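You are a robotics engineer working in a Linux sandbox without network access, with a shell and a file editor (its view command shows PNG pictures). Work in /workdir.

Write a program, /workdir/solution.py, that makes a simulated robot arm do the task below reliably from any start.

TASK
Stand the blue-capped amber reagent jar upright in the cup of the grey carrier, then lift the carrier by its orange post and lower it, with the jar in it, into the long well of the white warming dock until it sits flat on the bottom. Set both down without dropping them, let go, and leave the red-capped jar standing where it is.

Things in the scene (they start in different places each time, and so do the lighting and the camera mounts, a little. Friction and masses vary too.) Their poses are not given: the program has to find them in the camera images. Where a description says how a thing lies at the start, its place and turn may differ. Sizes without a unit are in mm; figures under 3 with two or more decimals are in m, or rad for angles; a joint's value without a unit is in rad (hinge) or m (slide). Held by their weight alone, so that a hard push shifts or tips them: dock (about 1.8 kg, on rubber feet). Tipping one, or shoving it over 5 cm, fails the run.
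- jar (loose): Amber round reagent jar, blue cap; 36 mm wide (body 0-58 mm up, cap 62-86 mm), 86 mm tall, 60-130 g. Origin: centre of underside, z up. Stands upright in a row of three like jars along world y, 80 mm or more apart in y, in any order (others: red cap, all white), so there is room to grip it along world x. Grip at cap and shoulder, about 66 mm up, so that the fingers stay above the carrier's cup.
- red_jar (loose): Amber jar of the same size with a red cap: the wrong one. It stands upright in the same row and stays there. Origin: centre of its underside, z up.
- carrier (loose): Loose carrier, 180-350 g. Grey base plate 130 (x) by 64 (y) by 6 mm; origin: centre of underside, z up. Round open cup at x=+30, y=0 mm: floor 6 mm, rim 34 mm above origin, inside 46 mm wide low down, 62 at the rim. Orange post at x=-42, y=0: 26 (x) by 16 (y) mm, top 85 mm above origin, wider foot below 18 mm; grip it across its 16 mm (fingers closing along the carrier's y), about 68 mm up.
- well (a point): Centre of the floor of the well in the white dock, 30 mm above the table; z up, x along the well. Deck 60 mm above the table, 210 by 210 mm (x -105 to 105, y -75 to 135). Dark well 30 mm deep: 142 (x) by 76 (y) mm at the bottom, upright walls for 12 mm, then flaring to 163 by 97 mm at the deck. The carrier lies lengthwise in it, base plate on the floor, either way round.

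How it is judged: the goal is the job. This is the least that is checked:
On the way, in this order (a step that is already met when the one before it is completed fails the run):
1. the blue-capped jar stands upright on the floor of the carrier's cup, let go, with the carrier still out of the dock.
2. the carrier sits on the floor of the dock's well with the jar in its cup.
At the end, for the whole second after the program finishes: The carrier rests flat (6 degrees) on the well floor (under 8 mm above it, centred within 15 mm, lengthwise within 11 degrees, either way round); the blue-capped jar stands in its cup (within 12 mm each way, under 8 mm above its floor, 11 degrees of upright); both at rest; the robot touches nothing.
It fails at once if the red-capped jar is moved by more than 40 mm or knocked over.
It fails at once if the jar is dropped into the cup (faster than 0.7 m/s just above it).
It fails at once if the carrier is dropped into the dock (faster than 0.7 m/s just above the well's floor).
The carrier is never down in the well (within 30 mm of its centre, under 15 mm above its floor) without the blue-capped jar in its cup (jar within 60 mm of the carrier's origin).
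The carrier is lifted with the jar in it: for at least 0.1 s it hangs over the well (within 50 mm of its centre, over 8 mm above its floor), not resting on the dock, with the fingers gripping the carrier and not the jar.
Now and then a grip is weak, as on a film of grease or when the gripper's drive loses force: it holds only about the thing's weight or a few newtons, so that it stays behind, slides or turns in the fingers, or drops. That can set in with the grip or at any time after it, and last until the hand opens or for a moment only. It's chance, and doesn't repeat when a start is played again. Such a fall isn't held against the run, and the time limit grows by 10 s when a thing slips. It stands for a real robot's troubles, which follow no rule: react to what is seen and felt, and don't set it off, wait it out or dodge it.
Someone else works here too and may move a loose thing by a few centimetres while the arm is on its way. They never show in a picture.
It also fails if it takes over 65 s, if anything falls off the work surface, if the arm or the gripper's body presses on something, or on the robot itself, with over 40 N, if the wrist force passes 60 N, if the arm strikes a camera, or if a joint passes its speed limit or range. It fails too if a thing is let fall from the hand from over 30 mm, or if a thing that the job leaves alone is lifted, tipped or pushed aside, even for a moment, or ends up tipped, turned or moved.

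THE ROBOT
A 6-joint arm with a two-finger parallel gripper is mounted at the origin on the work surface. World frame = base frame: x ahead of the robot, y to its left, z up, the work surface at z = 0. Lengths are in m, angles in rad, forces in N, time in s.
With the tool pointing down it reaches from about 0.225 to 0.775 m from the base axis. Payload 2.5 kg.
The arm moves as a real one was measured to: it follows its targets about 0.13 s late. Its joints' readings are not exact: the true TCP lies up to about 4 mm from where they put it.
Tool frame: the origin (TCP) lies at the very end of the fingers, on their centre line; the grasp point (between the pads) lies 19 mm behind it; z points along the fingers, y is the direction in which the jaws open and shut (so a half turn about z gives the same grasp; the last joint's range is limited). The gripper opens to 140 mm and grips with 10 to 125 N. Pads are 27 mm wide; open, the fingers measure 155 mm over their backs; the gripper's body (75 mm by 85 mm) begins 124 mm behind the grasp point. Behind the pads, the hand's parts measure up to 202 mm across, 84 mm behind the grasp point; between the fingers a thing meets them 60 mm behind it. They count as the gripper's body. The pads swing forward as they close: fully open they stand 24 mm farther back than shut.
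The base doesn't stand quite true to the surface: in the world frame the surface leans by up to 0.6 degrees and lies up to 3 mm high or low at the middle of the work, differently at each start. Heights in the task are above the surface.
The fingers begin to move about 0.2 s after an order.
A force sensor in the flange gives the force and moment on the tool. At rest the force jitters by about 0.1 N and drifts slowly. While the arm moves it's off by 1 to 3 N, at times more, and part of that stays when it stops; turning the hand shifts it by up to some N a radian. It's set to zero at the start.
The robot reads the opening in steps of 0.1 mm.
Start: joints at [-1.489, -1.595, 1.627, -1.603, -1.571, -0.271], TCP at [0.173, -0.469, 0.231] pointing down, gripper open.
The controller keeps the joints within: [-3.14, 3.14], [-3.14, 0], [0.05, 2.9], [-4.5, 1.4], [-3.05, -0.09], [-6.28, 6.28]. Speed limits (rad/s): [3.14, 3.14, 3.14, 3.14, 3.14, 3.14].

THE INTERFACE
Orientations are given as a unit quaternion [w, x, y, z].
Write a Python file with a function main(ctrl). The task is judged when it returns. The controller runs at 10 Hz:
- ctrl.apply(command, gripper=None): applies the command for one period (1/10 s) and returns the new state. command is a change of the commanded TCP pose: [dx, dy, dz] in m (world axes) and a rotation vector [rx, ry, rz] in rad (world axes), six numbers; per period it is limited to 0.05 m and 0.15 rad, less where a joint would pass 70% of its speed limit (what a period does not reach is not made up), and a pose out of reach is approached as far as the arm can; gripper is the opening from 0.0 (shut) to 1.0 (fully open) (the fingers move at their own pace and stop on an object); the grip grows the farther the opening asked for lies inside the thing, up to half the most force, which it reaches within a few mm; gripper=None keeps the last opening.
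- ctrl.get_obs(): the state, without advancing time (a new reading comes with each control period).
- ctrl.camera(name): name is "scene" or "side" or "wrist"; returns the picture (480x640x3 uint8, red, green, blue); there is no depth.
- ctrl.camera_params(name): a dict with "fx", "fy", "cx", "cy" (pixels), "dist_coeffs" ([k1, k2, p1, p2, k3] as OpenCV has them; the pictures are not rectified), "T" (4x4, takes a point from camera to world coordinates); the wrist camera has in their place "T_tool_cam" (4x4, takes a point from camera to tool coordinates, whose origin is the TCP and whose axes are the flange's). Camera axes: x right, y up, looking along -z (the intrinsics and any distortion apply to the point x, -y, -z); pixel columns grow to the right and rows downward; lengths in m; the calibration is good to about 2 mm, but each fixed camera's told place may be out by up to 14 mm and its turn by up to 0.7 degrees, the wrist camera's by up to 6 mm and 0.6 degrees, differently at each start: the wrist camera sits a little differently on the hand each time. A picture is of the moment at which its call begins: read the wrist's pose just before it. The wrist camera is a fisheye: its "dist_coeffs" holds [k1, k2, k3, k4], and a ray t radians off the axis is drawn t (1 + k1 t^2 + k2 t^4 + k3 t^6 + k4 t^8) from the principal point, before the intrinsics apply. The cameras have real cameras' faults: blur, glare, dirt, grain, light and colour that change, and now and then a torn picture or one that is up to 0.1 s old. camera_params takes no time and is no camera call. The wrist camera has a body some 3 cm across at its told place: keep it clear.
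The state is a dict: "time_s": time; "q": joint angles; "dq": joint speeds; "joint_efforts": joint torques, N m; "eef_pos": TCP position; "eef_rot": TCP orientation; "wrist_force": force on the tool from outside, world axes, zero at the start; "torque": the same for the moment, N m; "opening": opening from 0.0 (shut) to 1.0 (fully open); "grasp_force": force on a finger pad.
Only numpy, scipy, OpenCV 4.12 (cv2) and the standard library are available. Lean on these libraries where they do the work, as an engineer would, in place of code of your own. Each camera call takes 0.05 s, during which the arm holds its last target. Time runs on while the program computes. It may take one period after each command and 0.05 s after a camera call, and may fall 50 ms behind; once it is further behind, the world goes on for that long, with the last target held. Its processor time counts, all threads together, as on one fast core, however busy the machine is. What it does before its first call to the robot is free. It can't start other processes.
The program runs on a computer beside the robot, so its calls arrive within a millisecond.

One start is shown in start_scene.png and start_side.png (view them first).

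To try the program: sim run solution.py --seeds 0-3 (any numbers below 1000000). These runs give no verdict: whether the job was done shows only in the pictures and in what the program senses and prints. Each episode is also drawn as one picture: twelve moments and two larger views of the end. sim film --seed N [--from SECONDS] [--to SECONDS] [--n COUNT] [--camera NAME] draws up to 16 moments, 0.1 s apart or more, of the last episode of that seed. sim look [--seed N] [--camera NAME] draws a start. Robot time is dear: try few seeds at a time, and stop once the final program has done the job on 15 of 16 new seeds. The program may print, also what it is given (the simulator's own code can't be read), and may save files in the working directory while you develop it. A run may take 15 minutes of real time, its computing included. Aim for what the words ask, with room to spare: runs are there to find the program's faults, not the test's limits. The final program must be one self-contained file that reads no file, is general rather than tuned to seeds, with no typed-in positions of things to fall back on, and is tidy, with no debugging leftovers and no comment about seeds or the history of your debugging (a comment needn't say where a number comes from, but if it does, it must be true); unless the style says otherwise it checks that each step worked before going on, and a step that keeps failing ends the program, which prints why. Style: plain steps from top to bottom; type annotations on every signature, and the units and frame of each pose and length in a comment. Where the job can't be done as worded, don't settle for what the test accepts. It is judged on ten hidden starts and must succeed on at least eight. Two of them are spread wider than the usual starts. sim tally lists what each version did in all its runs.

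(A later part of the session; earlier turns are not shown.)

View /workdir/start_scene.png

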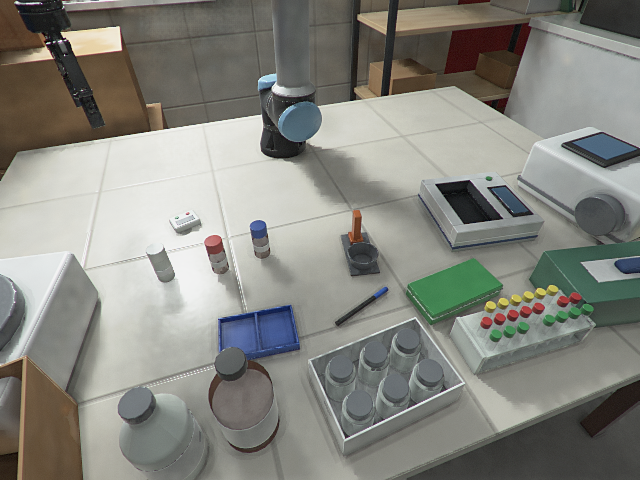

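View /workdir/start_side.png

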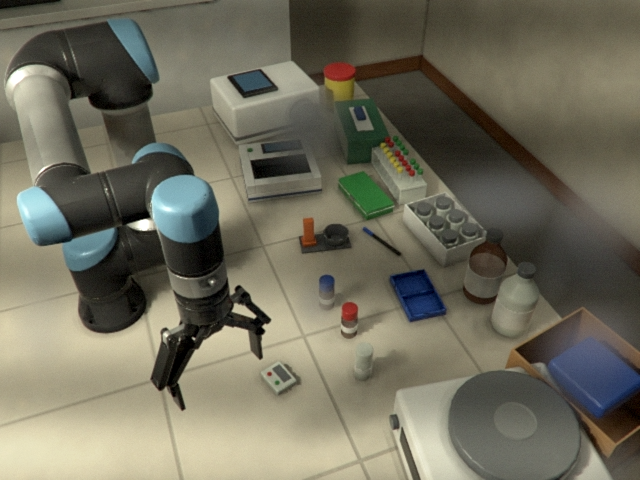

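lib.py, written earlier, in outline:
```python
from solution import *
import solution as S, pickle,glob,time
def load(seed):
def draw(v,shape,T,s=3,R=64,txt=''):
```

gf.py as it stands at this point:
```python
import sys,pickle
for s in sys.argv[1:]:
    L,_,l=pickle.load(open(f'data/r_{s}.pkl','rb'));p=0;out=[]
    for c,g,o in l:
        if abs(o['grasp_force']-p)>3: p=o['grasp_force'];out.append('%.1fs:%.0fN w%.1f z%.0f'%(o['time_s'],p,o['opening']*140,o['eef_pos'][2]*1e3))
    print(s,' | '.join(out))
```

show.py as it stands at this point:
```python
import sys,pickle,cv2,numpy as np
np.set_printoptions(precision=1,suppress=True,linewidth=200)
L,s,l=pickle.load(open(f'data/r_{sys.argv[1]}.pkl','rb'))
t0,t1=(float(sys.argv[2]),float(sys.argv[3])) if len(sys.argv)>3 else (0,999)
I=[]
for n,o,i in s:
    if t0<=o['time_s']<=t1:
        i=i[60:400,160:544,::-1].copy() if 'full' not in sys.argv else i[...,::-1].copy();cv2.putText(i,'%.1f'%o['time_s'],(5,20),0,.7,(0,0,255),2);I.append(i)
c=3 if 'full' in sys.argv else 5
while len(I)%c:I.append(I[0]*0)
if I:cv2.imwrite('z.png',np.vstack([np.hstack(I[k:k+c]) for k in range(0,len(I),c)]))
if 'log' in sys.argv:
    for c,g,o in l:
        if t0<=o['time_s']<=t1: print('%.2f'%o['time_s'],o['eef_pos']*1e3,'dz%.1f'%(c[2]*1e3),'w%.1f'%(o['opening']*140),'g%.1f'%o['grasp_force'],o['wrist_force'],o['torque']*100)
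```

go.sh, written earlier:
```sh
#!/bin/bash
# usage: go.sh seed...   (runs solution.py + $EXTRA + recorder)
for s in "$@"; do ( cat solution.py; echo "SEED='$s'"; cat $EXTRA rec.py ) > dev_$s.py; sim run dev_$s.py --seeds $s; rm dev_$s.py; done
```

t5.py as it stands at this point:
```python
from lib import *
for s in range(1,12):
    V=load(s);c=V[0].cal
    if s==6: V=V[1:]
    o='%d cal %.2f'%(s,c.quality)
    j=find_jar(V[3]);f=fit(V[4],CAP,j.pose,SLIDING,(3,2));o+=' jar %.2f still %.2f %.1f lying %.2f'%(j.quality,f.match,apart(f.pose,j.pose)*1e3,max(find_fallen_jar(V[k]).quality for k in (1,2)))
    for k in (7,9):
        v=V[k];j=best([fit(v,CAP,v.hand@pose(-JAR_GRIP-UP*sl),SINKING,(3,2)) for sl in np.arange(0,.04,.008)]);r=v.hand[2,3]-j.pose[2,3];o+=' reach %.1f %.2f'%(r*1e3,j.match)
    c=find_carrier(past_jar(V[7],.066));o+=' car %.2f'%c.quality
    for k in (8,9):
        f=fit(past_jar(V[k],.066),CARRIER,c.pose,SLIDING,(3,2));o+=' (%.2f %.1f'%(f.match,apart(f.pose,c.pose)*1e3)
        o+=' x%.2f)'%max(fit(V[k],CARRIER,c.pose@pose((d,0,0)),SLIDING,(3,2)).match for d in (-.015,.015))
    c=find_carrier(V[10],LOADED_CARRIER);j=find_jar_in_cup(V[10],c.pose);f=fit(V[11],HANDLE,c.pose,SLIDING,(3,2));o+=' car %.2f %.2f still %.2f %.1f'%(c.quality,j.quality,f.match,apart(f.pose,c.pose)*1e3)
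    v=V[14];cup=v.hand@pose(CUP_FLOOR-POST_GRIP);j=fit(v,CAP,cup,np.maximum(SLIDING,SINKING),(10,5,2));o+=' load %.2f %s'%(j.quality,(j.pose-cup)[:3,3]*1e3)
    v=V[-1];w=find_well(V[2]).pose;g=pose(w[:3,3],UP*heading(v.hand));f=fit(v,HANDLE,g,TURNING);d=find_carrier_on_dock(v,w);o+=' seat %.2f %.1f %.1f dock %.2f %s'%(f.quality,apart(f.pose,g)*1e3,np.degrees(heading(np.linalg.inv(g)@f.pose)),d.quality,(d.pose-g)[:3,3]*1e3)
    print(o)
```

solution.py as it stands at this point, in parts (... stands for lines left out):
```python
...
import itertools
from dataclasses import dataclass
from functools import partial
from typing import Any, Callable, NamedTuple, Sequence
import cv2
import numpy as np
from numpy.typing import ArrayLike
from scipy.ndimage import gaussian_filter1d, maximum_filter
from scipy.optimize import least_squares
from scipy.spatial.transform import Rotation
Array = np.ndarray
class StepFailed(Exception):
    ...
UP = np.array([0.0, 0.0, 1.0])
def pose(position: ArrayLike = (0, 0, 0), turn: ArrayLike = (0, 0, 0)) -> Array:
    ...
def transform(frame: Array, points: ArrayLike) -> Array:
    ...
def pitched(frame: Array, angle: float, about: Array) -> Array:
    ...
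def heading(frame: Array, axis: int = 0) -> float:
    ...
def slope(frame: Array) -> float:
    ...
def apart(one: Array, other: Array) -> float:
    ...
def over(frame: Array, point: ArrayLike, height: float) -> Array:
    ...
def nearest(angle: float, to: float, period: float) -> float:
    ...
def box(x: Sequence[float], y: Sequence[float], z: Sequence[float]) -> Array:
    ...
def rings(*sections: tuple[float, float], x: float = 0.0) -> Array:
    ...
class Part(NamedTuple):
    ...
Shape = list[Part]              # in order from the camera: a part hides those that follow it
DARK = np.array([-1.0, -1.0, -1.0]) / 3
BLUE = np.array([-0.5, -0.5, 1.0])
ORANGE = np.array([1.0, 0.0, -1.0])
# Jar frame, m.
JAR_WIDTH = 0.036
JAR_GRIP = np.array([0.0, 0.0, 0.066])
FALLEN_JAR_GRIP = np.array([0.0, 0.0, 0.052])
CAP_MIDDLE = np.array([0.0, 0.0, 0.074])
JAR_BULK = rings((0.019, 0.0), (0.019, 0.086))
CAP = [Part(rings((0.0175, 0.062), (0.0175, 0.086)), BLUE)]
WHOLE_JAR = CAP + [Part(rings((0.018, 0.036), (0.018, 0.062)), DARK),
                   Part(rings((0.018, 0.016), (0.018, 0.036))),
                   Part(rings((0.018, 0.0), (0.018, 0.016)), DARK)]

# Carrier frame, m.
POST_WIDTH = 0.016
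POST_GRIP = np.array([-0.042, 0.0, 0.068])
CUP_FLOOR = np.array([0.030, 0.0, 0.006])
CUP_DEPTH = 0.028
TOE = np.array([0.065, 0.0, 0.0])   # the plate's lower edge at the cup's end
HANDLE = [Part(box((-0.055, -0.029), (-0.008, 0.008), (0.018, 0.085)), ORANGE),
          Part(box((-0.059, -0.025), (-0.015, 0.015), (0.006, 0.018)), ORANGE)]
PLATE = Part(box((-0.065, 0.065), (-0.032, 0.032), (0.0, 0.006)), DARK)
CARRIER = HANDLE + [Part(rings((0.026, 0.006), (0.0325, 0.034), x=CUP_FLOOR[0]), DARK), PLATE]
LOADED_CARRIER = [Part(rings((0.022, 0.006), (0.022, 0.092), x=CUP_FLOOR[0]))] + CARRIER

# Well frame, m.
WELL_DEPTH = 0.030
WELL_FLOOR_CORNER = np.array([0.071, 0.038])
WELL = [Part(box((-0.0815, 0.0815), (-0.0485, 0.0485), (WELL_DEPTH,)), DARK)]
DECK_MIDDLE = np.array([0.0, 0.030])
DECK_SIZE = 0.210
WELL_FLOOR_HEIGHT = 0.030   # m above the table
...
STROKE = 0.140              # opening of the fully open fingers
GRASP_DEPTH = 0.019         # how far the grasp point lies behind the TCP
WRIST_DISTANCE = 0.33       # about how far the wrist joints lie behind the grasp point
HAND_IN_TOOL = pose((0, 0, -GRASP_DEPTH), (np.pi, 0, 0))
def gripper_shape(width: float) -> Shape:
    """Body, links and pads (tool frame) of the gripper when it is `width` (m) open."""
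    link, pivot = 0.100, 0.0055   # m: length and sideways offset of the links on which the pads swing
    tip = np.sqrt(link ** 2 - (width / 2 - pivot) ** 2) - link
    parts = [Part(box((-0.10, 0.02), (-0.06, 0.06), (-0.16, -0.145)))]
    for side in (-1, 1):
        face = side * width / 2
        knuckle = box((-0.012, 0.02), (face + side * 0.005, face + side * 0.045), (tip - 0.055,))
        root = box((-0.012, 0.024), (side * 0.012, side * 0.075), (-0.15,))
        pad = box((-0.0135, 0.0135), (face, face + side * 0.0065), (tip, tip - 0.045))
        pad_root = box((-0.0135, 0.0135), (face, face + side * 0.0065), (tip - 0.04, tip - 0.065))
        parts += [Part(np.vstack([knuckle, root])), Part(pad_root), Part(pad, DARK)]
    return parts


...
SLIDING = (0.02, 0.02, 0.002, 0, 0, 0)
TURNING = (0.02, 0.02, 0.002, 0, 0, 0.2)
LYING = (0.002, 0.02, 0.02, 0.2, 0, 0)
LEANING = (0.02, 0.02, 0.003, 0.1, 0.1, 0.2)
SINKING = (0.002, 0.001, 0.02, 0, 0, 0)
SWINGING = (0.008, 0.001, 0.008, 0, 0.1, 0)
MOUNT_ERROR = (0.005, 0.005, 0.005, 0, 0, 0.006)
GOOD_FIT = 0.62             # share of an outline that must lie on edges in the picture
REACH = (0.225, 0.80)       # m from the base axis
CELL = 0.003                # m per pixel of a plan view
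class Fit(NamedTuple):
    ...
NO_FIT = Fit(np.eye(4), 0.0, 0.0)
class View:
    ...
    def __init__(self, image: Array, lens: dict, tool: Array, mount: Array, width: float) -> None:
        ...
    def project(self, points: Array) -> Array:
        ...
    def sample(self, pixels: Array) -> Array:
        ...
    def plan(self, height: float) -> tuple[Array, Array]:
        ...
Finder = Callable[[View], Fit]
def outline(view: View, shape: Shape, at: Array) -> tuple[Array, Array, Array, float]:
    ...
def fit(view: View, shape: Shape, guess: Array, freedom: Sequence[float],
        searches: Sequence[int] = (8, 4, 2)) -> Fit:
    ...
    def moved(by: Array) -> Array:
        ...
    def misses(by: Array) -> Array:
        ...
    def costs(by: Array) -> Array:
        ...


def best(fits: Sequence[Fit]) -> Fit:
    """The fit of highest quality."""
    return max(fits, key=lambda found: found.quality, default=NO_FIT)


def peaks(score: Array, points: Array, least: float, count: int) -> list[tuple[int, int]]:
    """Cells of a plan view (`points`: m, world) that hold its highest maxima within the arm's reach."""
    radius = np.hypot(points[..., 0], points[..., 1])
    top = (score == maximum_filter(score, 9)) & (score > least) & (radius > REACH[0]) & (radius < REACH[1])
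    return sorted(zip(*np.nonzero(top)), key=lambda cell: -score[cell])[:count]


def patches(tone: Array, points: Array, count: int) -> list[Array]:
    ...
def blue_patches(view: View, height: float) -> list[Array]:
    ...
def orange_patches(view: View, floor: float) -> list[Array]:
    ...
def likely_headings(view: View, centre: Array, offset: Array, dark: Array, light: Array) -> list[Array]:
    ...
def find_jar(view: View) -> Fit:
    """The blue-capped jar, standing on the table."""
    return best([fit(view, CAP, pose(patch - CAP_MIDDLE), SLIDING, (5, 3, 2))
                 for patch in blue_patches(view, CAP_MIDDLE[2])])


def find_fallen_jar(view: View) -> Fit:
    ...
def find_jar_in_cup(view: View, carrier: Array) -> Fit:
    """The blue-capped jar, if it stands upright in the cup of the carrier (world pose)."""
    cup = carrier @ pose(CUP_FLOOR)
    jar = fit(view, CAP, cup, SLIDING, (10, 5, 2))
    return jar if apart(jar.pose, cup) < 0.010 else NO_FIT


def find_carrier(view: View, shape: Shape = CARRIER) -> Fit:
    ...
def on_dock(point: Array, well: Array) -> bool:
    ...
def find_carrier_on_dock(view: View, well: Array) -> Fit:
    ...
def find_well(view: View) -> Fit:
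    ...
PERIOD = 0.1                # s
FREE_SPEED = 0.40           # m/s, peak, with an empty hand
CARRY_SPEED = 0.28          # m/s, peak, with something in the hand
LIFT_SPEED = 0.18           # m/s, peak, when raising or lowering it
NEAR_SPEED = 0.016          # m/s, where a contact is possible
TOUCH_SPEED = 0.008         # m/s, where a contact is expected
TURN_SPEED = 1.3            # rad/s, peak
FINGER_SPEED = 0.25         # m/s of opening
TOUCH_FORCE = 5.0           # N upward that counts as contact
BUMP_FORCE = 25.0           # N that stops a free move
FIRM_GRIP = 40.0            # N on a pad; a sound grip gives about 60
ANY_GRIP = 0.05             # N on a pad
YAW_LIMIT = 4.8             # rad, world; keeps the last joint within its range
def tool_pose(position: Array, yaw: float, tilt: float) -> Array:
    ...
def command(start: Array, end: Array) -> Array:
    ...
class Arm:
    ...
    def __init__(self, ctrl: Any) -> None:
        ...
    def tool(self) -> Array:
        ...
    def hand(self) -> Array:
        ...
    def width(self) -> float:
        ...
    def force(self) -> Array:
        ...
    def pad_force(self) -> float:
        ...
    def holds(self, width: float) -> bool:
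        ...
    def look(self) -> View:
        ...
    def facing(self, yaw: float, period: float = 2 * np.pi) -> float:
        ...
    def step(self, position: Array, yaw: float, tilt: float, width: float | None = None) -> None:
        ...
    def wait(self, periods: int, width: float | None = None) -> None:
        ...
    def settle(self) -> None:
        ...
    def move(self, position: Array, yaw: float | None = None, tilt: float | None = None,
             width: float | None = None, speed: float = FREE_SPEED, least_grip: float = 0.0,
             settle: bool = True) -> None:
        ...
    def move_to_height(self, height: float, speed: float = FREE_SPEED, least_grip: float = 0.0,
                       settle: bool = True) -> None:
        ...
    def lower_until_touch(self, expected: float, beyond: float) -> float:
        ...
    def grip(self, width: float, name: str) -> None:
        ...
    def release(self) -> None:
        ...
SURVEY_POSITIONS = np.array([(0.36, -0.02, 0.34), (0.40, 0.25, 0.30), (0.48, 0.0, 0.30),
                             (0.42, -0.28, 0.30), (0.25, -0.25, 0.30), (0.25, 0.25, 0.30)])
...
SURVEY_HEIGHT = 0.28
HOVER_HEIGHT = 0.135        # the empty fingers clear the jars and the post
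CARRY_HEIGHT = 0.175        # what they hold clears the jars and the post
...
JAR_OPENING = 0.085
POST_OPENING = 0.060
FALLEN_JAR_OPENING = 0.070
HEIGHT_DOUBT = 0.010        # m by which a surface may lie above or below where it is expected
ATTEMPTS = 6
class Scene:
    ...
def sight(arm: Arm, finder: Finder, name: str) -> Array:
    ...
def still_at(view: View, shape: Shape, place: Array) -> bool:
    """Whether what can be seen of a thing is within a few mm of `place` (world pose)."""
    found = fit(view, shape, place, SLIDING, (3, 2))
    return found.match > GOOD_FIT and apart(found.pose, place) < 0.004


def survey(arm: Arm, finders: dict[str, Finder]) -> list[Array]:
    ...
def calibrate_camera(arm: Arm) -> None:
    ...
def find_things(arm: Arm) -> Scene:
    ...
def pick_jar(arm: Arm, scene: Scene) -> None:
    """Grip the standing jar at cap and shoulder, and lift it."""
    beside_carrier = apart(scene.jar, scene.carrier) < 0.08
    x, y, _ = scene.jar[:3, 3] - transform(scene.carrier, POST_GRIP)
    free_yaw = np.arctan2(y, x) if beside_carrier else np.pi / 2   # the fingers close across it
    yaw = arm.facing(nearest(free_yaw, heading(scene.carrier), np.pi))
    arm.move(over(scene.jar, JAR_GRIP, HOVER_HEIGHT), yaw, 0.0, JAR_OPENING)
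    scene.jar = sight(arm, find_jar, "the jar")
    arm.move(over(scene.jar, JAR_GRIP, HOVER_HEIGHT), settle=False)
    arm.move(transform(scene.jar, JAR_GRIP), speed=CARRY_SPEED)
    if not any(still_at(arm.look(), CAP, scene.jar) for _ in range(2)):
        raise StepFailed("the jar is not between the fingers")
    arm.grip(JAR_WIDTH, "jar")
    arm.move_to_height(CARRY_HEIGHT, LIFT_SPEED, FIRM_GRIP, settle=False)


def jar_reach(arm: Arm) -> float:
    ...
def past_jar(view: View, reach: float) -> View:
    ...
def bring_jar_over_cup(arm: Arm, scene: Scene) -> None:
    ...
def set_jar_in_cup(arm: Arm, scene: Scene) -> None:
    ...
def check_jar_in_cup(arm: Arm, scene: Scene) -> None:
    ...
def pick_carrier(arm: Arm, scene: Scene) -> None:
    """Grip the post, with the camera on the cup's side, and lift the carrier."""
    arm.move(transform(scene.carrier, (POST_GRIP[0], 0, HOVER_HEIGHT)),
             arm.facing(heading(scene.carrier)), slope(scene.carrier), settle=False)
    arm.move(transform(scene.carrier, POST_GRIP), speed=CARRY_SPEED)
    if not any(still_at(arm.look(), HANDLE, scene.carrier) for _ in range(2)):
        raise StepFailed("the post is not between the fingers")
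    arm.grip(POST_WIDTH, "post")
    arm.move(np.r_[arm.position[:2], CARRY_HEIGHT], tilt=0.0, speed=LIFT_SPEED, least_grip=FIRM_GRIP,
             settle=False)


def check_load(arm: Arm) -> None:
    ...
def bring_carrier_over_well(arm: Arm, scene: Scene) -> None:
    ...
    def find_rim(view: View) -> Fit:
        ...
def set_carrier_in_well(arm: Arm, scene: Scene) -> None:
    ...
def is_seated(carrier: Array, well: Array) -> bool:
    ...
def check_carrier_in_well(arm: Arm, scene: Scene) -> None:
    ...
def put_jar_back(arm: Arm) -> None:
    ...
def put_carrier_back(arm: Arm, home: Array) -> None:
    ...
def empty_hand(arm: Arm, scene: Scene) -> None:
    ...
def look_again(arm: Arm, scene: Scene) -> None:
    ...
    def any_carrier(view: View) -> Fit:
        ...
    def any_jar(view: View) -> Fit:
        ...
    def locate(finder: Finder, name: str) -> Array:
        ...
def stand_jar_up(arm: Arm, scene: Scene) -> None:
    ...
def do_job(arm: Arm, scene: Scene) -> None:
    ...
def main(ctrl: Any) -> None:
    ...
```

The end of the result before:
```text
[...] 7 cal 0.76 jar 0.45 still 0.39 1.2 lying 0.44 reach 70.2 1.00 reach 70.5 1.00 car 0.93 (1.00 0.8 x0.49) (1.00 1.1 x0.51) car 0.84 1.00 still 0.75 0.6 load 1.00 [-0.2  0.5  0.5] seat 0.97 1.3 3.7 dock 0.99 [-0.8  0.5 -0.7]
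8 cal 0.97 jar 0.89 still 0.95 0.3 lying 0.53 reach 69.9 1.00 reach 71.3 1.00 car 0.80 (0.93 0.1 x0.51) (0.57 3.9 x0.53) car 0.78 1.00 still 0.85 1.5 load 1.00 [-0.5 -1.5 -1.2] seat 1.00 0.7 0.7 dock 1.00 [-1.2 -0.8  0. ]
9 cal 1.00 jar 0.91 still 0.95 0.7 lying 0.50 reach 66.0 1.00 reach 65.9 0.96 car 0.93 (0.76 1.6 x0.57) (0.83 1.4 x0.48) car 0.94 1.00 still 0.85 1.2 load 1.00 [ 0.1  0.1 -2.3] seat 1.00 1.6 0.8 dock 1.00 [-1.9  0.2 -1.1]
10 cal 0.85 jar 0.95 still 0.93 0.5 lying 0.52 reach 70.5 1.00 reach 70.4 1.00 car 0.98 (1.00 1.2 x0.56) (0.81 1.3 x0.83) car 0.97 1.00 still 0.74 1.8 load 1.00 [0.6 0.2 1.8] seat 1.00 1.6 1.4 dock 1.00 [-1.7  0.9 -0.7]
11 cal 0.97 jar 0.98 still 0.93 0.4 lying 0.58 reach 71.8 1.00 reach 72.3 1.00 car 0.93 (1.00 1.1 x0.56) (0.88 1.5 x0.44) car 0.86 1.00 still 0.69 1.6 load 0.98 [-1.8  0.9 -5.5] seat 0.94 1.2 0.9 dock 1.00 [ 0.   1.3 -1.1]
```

```bash
cd /workdir; cat > t6.py <<'E'
from lib import *
I=[]
for s in (3,5,7):
    V=load(s);c=V[0].cal
    v=V[0];v2=load(s)[0];I.append(draw(v,gripper_shape(.14)[1:4],c.pose,2,96));I.append(draw(v,gripper_shape(.14)[2:4],c.pose,6,32))
    j=find_jar(V[3]);I+= [draw(V[3],CAP,j.pose,6,32),draw(V[4],CAP,j.pose,6,32)]
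    f=max([(find_fallen_jar(V[k]),k) for k in (1,2)],key=lambda x:x[0].quality);I.append(draw(V[f[1]],WHOLE_JAR,f[0].pose,6,32))
for s in (1,8,10,4,9):
    V=load(s);c=find_carrier(past_jar(V[7],.066));I.append(draw(past_jar(V[9],.066),CARRIER,c.pose,3,64))
sheet(I)
E
python3 t6.py
```

View /workdir/z.png

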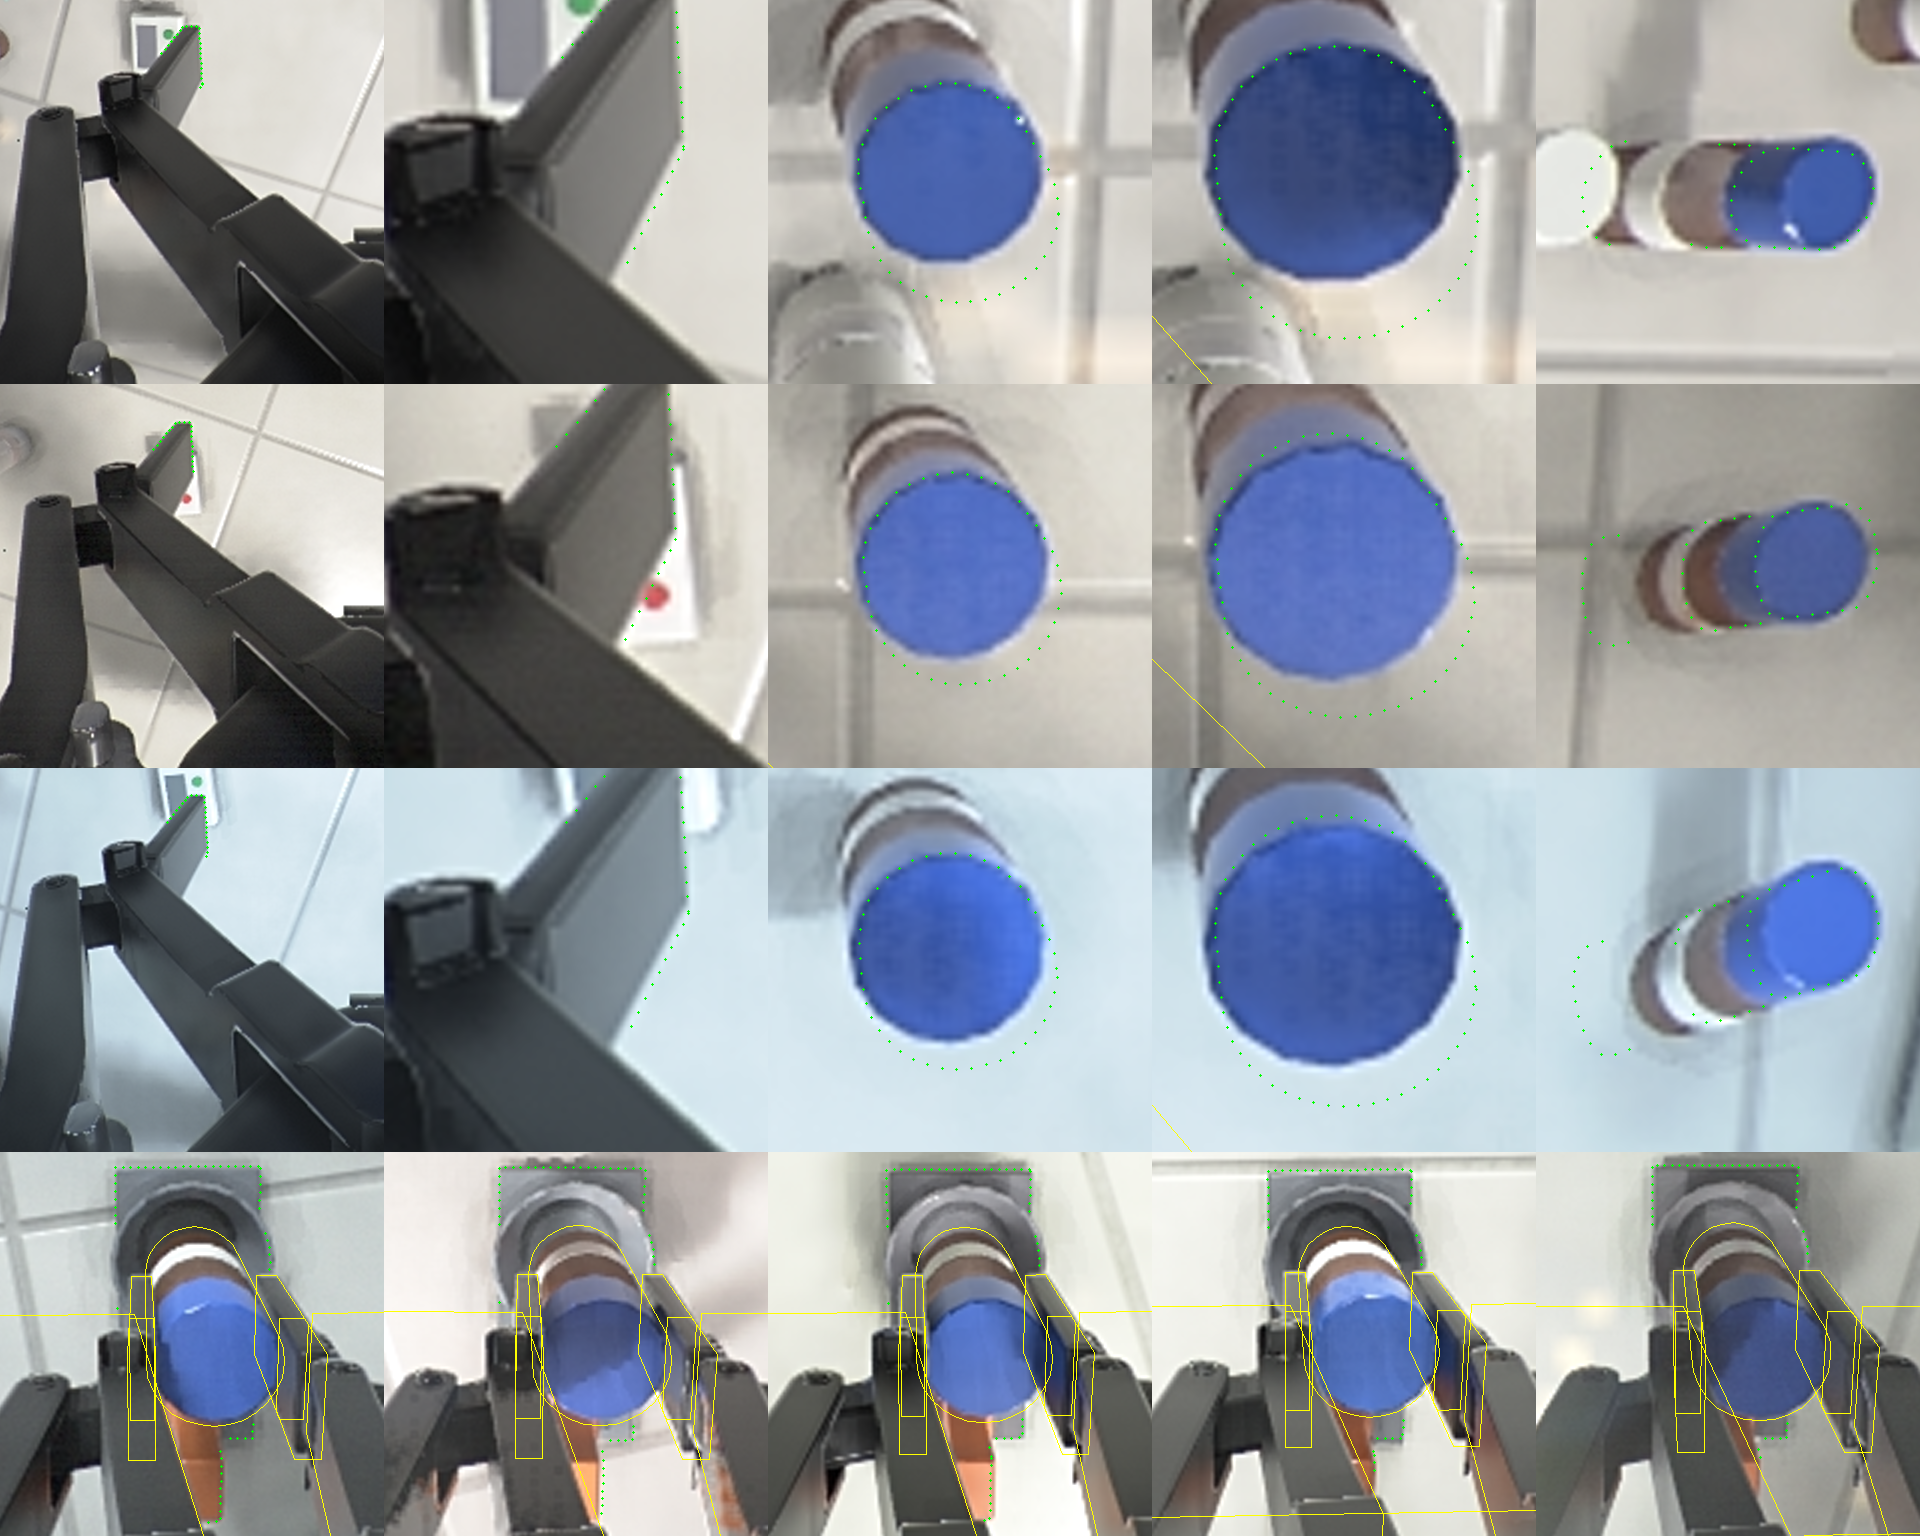

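```bash
cd /workdir; python3 - <<'E'
s=open('solution.py').read()
def R(a,b,n=1):
    global s
    assert s.count(a)>=1,a
    s=s.replace(a,b)
R("WHOLE_JAR = CAP","CAP_TOP = [Part(rings((0.0175, 0.086)), BLUE)]\nWHOLE_JAR = CAP")
R("(-0.0135, 0.0135)","(-0.013, 0.013)")
R('''def peaks(score''','''def fit_cap(view: View, guess: Array, freedom: Sequence[float], searches: Sequence[int]) -> Fit:
    """Fit an upright jar by its cap, whose side loses its colour at a grazing angle; as `fit`."""
    return best([fit(view, shape, guess, freedom, searches) for shape in (CAP_TOP, CAP)])


def peaks(score''')
R("fit(view, CAP, ","fit_cap(view, ")
R("still_at(arm.look(), CAP, scene.jar) for _ in range(2))","still_at(arm.look(), shape, scene.jar) for shape in (CAP_TOP, CAP) * 2)")
R("apart(found.pose, place) < 0.004","apart(found.pose, place) < 0.005")
open('solution.py','w').write(s)
t=open('t5.py').read()
t=t.replace("fit(V[4],CAP,","fit_cap(V[4],").replace("fit(v,CAP,","fit_cap(v,")
t=t.replace("    print(o)","    print(o,'survey',[round(find_jar(V[k]).quality,2) for k in (1,2)])")
open('t5.py','w').write(t)
E
python3 t5.py
```

```text
1 cal 0.98 jar 1.00 still 1.00 0.3 lying 0.57 reach 71.5 1.00 reach 71.8 0.97 car 0.86 (0.95 1.0 x0.47) (0.86 1.0 x0.79) car 0.95 1.00 still 0.84 0.5 load 1.00 [-1.3  0.1  1.2] seat 1.00 1.4 1.2 dock 1.00 [-1.3  0.8 -0.6] survey [1.0, 1.0]
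2 cal 1.00 jar 0.95 still 0.98 0.5 lying 0.55 reach 68.8 1.00 reach 68.0 1.00 car 0.92 (0.90 0.2 x0.50) (0.86 0.9 x0.50) car 0.94 1.00 still 0.85 1.0 load 1.00 [-1.7 -0.2  1.4] seat 0.92 1.8 1.4 dock 1.00 [-2.2 -0.1 -0.6] survey [0.97, 1.0]
3 cal 1.00 jar 0.97 still 1.00 0.4 lying 0.48 reach 71.3 1.00 reach 71.0 1.00 car 0.91 (1.00 1.0 x0.65) (0.92 1.2 x0.55) car 0.94 1.00 still 0.75 1.4 load 0.98 [-1.4  1.7 -1.1] seat 0.97 1.8 0.8 dock 0.97 [-1.5  1.5 -1.1] survey [1.0, 0.94]
4 cal 1.00 jar 1.00 still 1.00 1.0 lying 0.50 reach 64.1 0.93 reach 64.1 1.00 car 0.93 (1.00 2.4 x0.65) (0.94 2.1 x0.76) car 0.96 1.00 still 0.90 0.3 load 0.98 [-1.5  0.   3.4] seat 1.00 1.0 0.9 dock 1.00 [ 1.1 -0.6 -0.7] survey [0.97, 1.0]
5 cal 1.00 jar 1.00 still 1.00 0.2 lying 0.64 reach 174.0 0.00 reach 114.0 0.00 car 0.85 (0.86 1.4 x0.34) (0.84 1.4 x0.41) car 0.79 0.00 still 0.91 0.7 load 0.02 [-0.1  0.2  0. ] seat 0.00 0.0 0.0 dock 0.00 [-418.7 -223.5  -29.6] survey [1.0, 0.48]
6 cal 0.77 jar 1.00 still 1.00 0.2 lying 0.56 reach 65.8 1.00 reach 65.8 1.00 car 0.94 (0.86 1.4 x0.56) (0.88 1.6 x0.50) car 0.93 1.00 still 0.90 1.0 load 1.00 [-0.4 -0.7  0.5] seat 0.97 1.5 0.2 dock 0.99 [ 1.7 -0.4 -0.9] survey [1.0, 0.47]
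7 cal 0.98 jar 1.00 still 1.00 0.7 lying 0.51 reach 67.0 1.00 reach 72.0 1.00 car 0.93 (1.00 0.7 x0.47) (1.00 1.0 x0.52) car 0.84 1.00 still 0.73 0.6 load 1.00 [-0.7  0.8  1.2] seat 0.97 1.6 3.7 dock 0.99 [-0.9  0.6 -0.7] survey [0.97, 0.45]
8 cal 1.00 jar 0.93 still 0.98 0.3 lying 0.55 reach 68.0 1.00 reach 67.3 1.00 car 0.80 (0.90 0.1 x0.49) (0.56 4.0 x0.52) car 0.74 1.00 still 0.82 1.4 load 1.00 [-1.  -1.3  0.1] seat 0.97 0.7 1.4 dock 1.00 [-1.2 -0.9  0. ] survey [1.0, 1.0]
9 cal 1.00 jar 0.91 still 0.95 0.6 lying 0.52 reach 65.7 0.96 reach 66.1 0.96 car 0.92 (0.78 1.5 x0.55) (0.82 1.4 x0.45) car 0.94 1.00 still 0.85 1.3 load 1.00 [-0.4  0.6 -0.4] seat 1.00 1.5 1.1 dock 1.00 [-1.7 -0.3 -1.1] survey [0.93, 0.42]
10 cal 1.00 jar 1.00 still 1.00 0.5 lying 0.59 reach 66.6 1.00 reach 65.5 1.00 car 0.98 (1.00 1.1 x0.54) (0.81 1.3 x0.79) car 0.97 1.00 still 0.73 1.7 load 1.00 [0.1 0.5 2.4] seat 1.00 1.9 1.9 dock 1.00 [-1.6  1.1 -0.8] survey [0.9, 1.0]
11 cal 1.00 jar 1.00 still 1.00 0.4 lying 0.58 reach 72.1 1.00 reach 73.3 1.00 car 0.94 (1.00 1.0 x0.56) (0.87 1.5 x0.43) car 0.86 1.00 still 0.69 1.5 load 0.98 [-1.3  0.3 -3.2] seat 0.91 1.6 1.1 dock 1.00 [ 1.1  1.4 -1.1] survey [1.0, 0.97]
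```

```bash
cd /workdir; python3 - <<'E'
s=open('solution.py').read()
s=s.replace("box((-0.055, -0.029), (-0.008, 0.008), (0.018, 0.085))","box((-0.0545, -0.0295), (-0.0075, 0.0075), (0.018, 0.085))")
s=s.replace("still_at(arm.look(), HANDLE, scene.carrier) for _ in range(2))","still_at(arm.look(), shape, scene.carrier) for shape in (HANDLE, LOADED_CARRIER) * 2)")
open('solution.py','w').write(s)
E
python3 t5.py | sed 's/.*) car/car/' | cut -c1-100; ./go.sh 12 13 14 15 | grep -v -E "drawn|^1 run"; python3 gf.py 12 13 14 15; ls -t pics | head -4
```

```text
car 0.95 1.00 still 0.92 0.8 load 1.00 [-1.3  0.1  1.2] seat 1.00 1.3 1.4 dock 1.00 [-1.1  0.6 -0.3]
car 0.99 1.00 still 0.95 1.1 load 1.00 [-1.7 -0.2  1.4] seat 0.92 1.9 0.9 dock 1.00 [-2.1 -0.4 -0.1]
car 0.96 1.00 still 0.78 1.5 load 0.98 [-1.4  1.7 -1.1] seat 0.97 1.8 0.7 dock 0.99 [-1.4  1.4 -0.6]
car 0.97 1.00 still 0.93 0.3 load 0.98 [-1.5  0.   3.4] seat 1.00 1.2 0.2 dock 1.00 [ 1.1 -0.4 -0.3]
car 0.82 0.00 still 0.93 0.6 load 0.02 [-0.1  0.2  0. ] seat 0.00 0.0 0.0 dock 0.00 [-418.7 -223.5  
car 0.95 1.00 still 0.90 0.9 load 1.00 [-0.4 -0.7  0.5] seat 1.00 1.5 0.3 dock 1.00 [ 1.7 -0.3 -0.7]
car 0.89 1.00 still 0.80 0.9 load 1.00 [-0.7  0.8  1.2] seat 0.97 0.8 2.3 dock 0.99 [-0.9  0.6 -0.6]
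car 0.78 1.00 still 0.85 0.9 load 1.00 [-1.  -1.3  0.1] seat 1.00 0.9 0.7 dock 0.99 [ 1.4  0.6 13.8]
car 0.94 1.00 still 0.91 1.1 load 1.00 [-0.4  0.6 -0.4] seat 1.00 1.5 1.1 dock 1.00 [-1.6  0.2 -0.4]
car 1.00 1.00 still 0.78 1.6 load 1.00 [0.1 0.5 2.4] seat 1.00 1.8 1.2 dock 1.00 [-1.6  1.  -0.4] su
car 0.91 1.00 still 0.76 1.4 load 0.98 [-1.3  0.3 -3.2] seat 1.00 1.6 0.9 dock 1.00 [ 1.   1.3 -0.8]
seed 12: ran (29.41 s, 0.81 s of it while the program computed)
  peaks (forces smoothed over 0.04 s; joint_speed as a share of its limit): {'wrist_N': 12.52, 'joint_speed': 0.46}
  printed:
    Done: the carrier sits in the well with the jar in its cup.
seed 13: ran (28.54 s, 0.54 s of it while the program computed)
  peaks (forces smoothed over 0.04 s; joint_speed as a share of its limit): {'wrist_N': 8.03, 'joint_speed': 0.49}; upsets: ['jar was moved 32 mm at 4.1 s']
  printed:
    Done: the carrier sits in the well with the jar in its cup.
seed 14: ran (38.94 s, 1.39 s of it while the program computed)
  peaks (forces smoothed over 0.04 s; joint_speed as a share of its limit): {'wrist_N': 11.56, 'joint_speed': 0.46}
  printed:
    Attempt 1 failed at 7.2 s: the grip fell to 31 N.
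    Done: the carrier sits in the well with the jar in its cup.
seed 15: ran (28.18 s, 0.58 s of it while the program computed)
  peaks (forces smoothed over 0.04 s; joint_speed as a share of its limit): {'wrist_N': 13.36, 'joint_speed': 0.38}
  printed:
    Done: the carrier sits in the well with the jar in its cup.
12 7.0s:62N w33.9 z47 | 15.9s:0N w56.2 z54 | 19.0s:63N w14.4 z50 | 26.9s:0N w36.7 z77
13 7.1s:62N w33.6 z48 | 16.4s:0N w56.0 z55 | 19.4s:63N w14.2 z49 | 26.0s:0N w36.6 z81
14 7.0s:62N w33.7 z47 | 7.2s:31N w34.8 z49 | 7.3s:26N w34.9 z54 | 9.0s:0N w57.3 z46 | 17.9s:62N w33.6 z49 | 26.9s:0N w56.1 z53 | 30.0s:62N w14.1 z49 | 36.4s:0N w36.5 z79
15 7.1s:62N w33.5 z47 | 16.0s:0N w55.9 z54 | 19.1s:62N w14.1 z48 | 25.8s:0N w36.5 z81
film_21_15.png
film_20_14.png
film_19_13.png
film_18_12.png
```

View /workdir/pics/film_20_14.png

```bash
cd /workdir; python3 show.py 14 0 19 full
```

View /workdir/z.png

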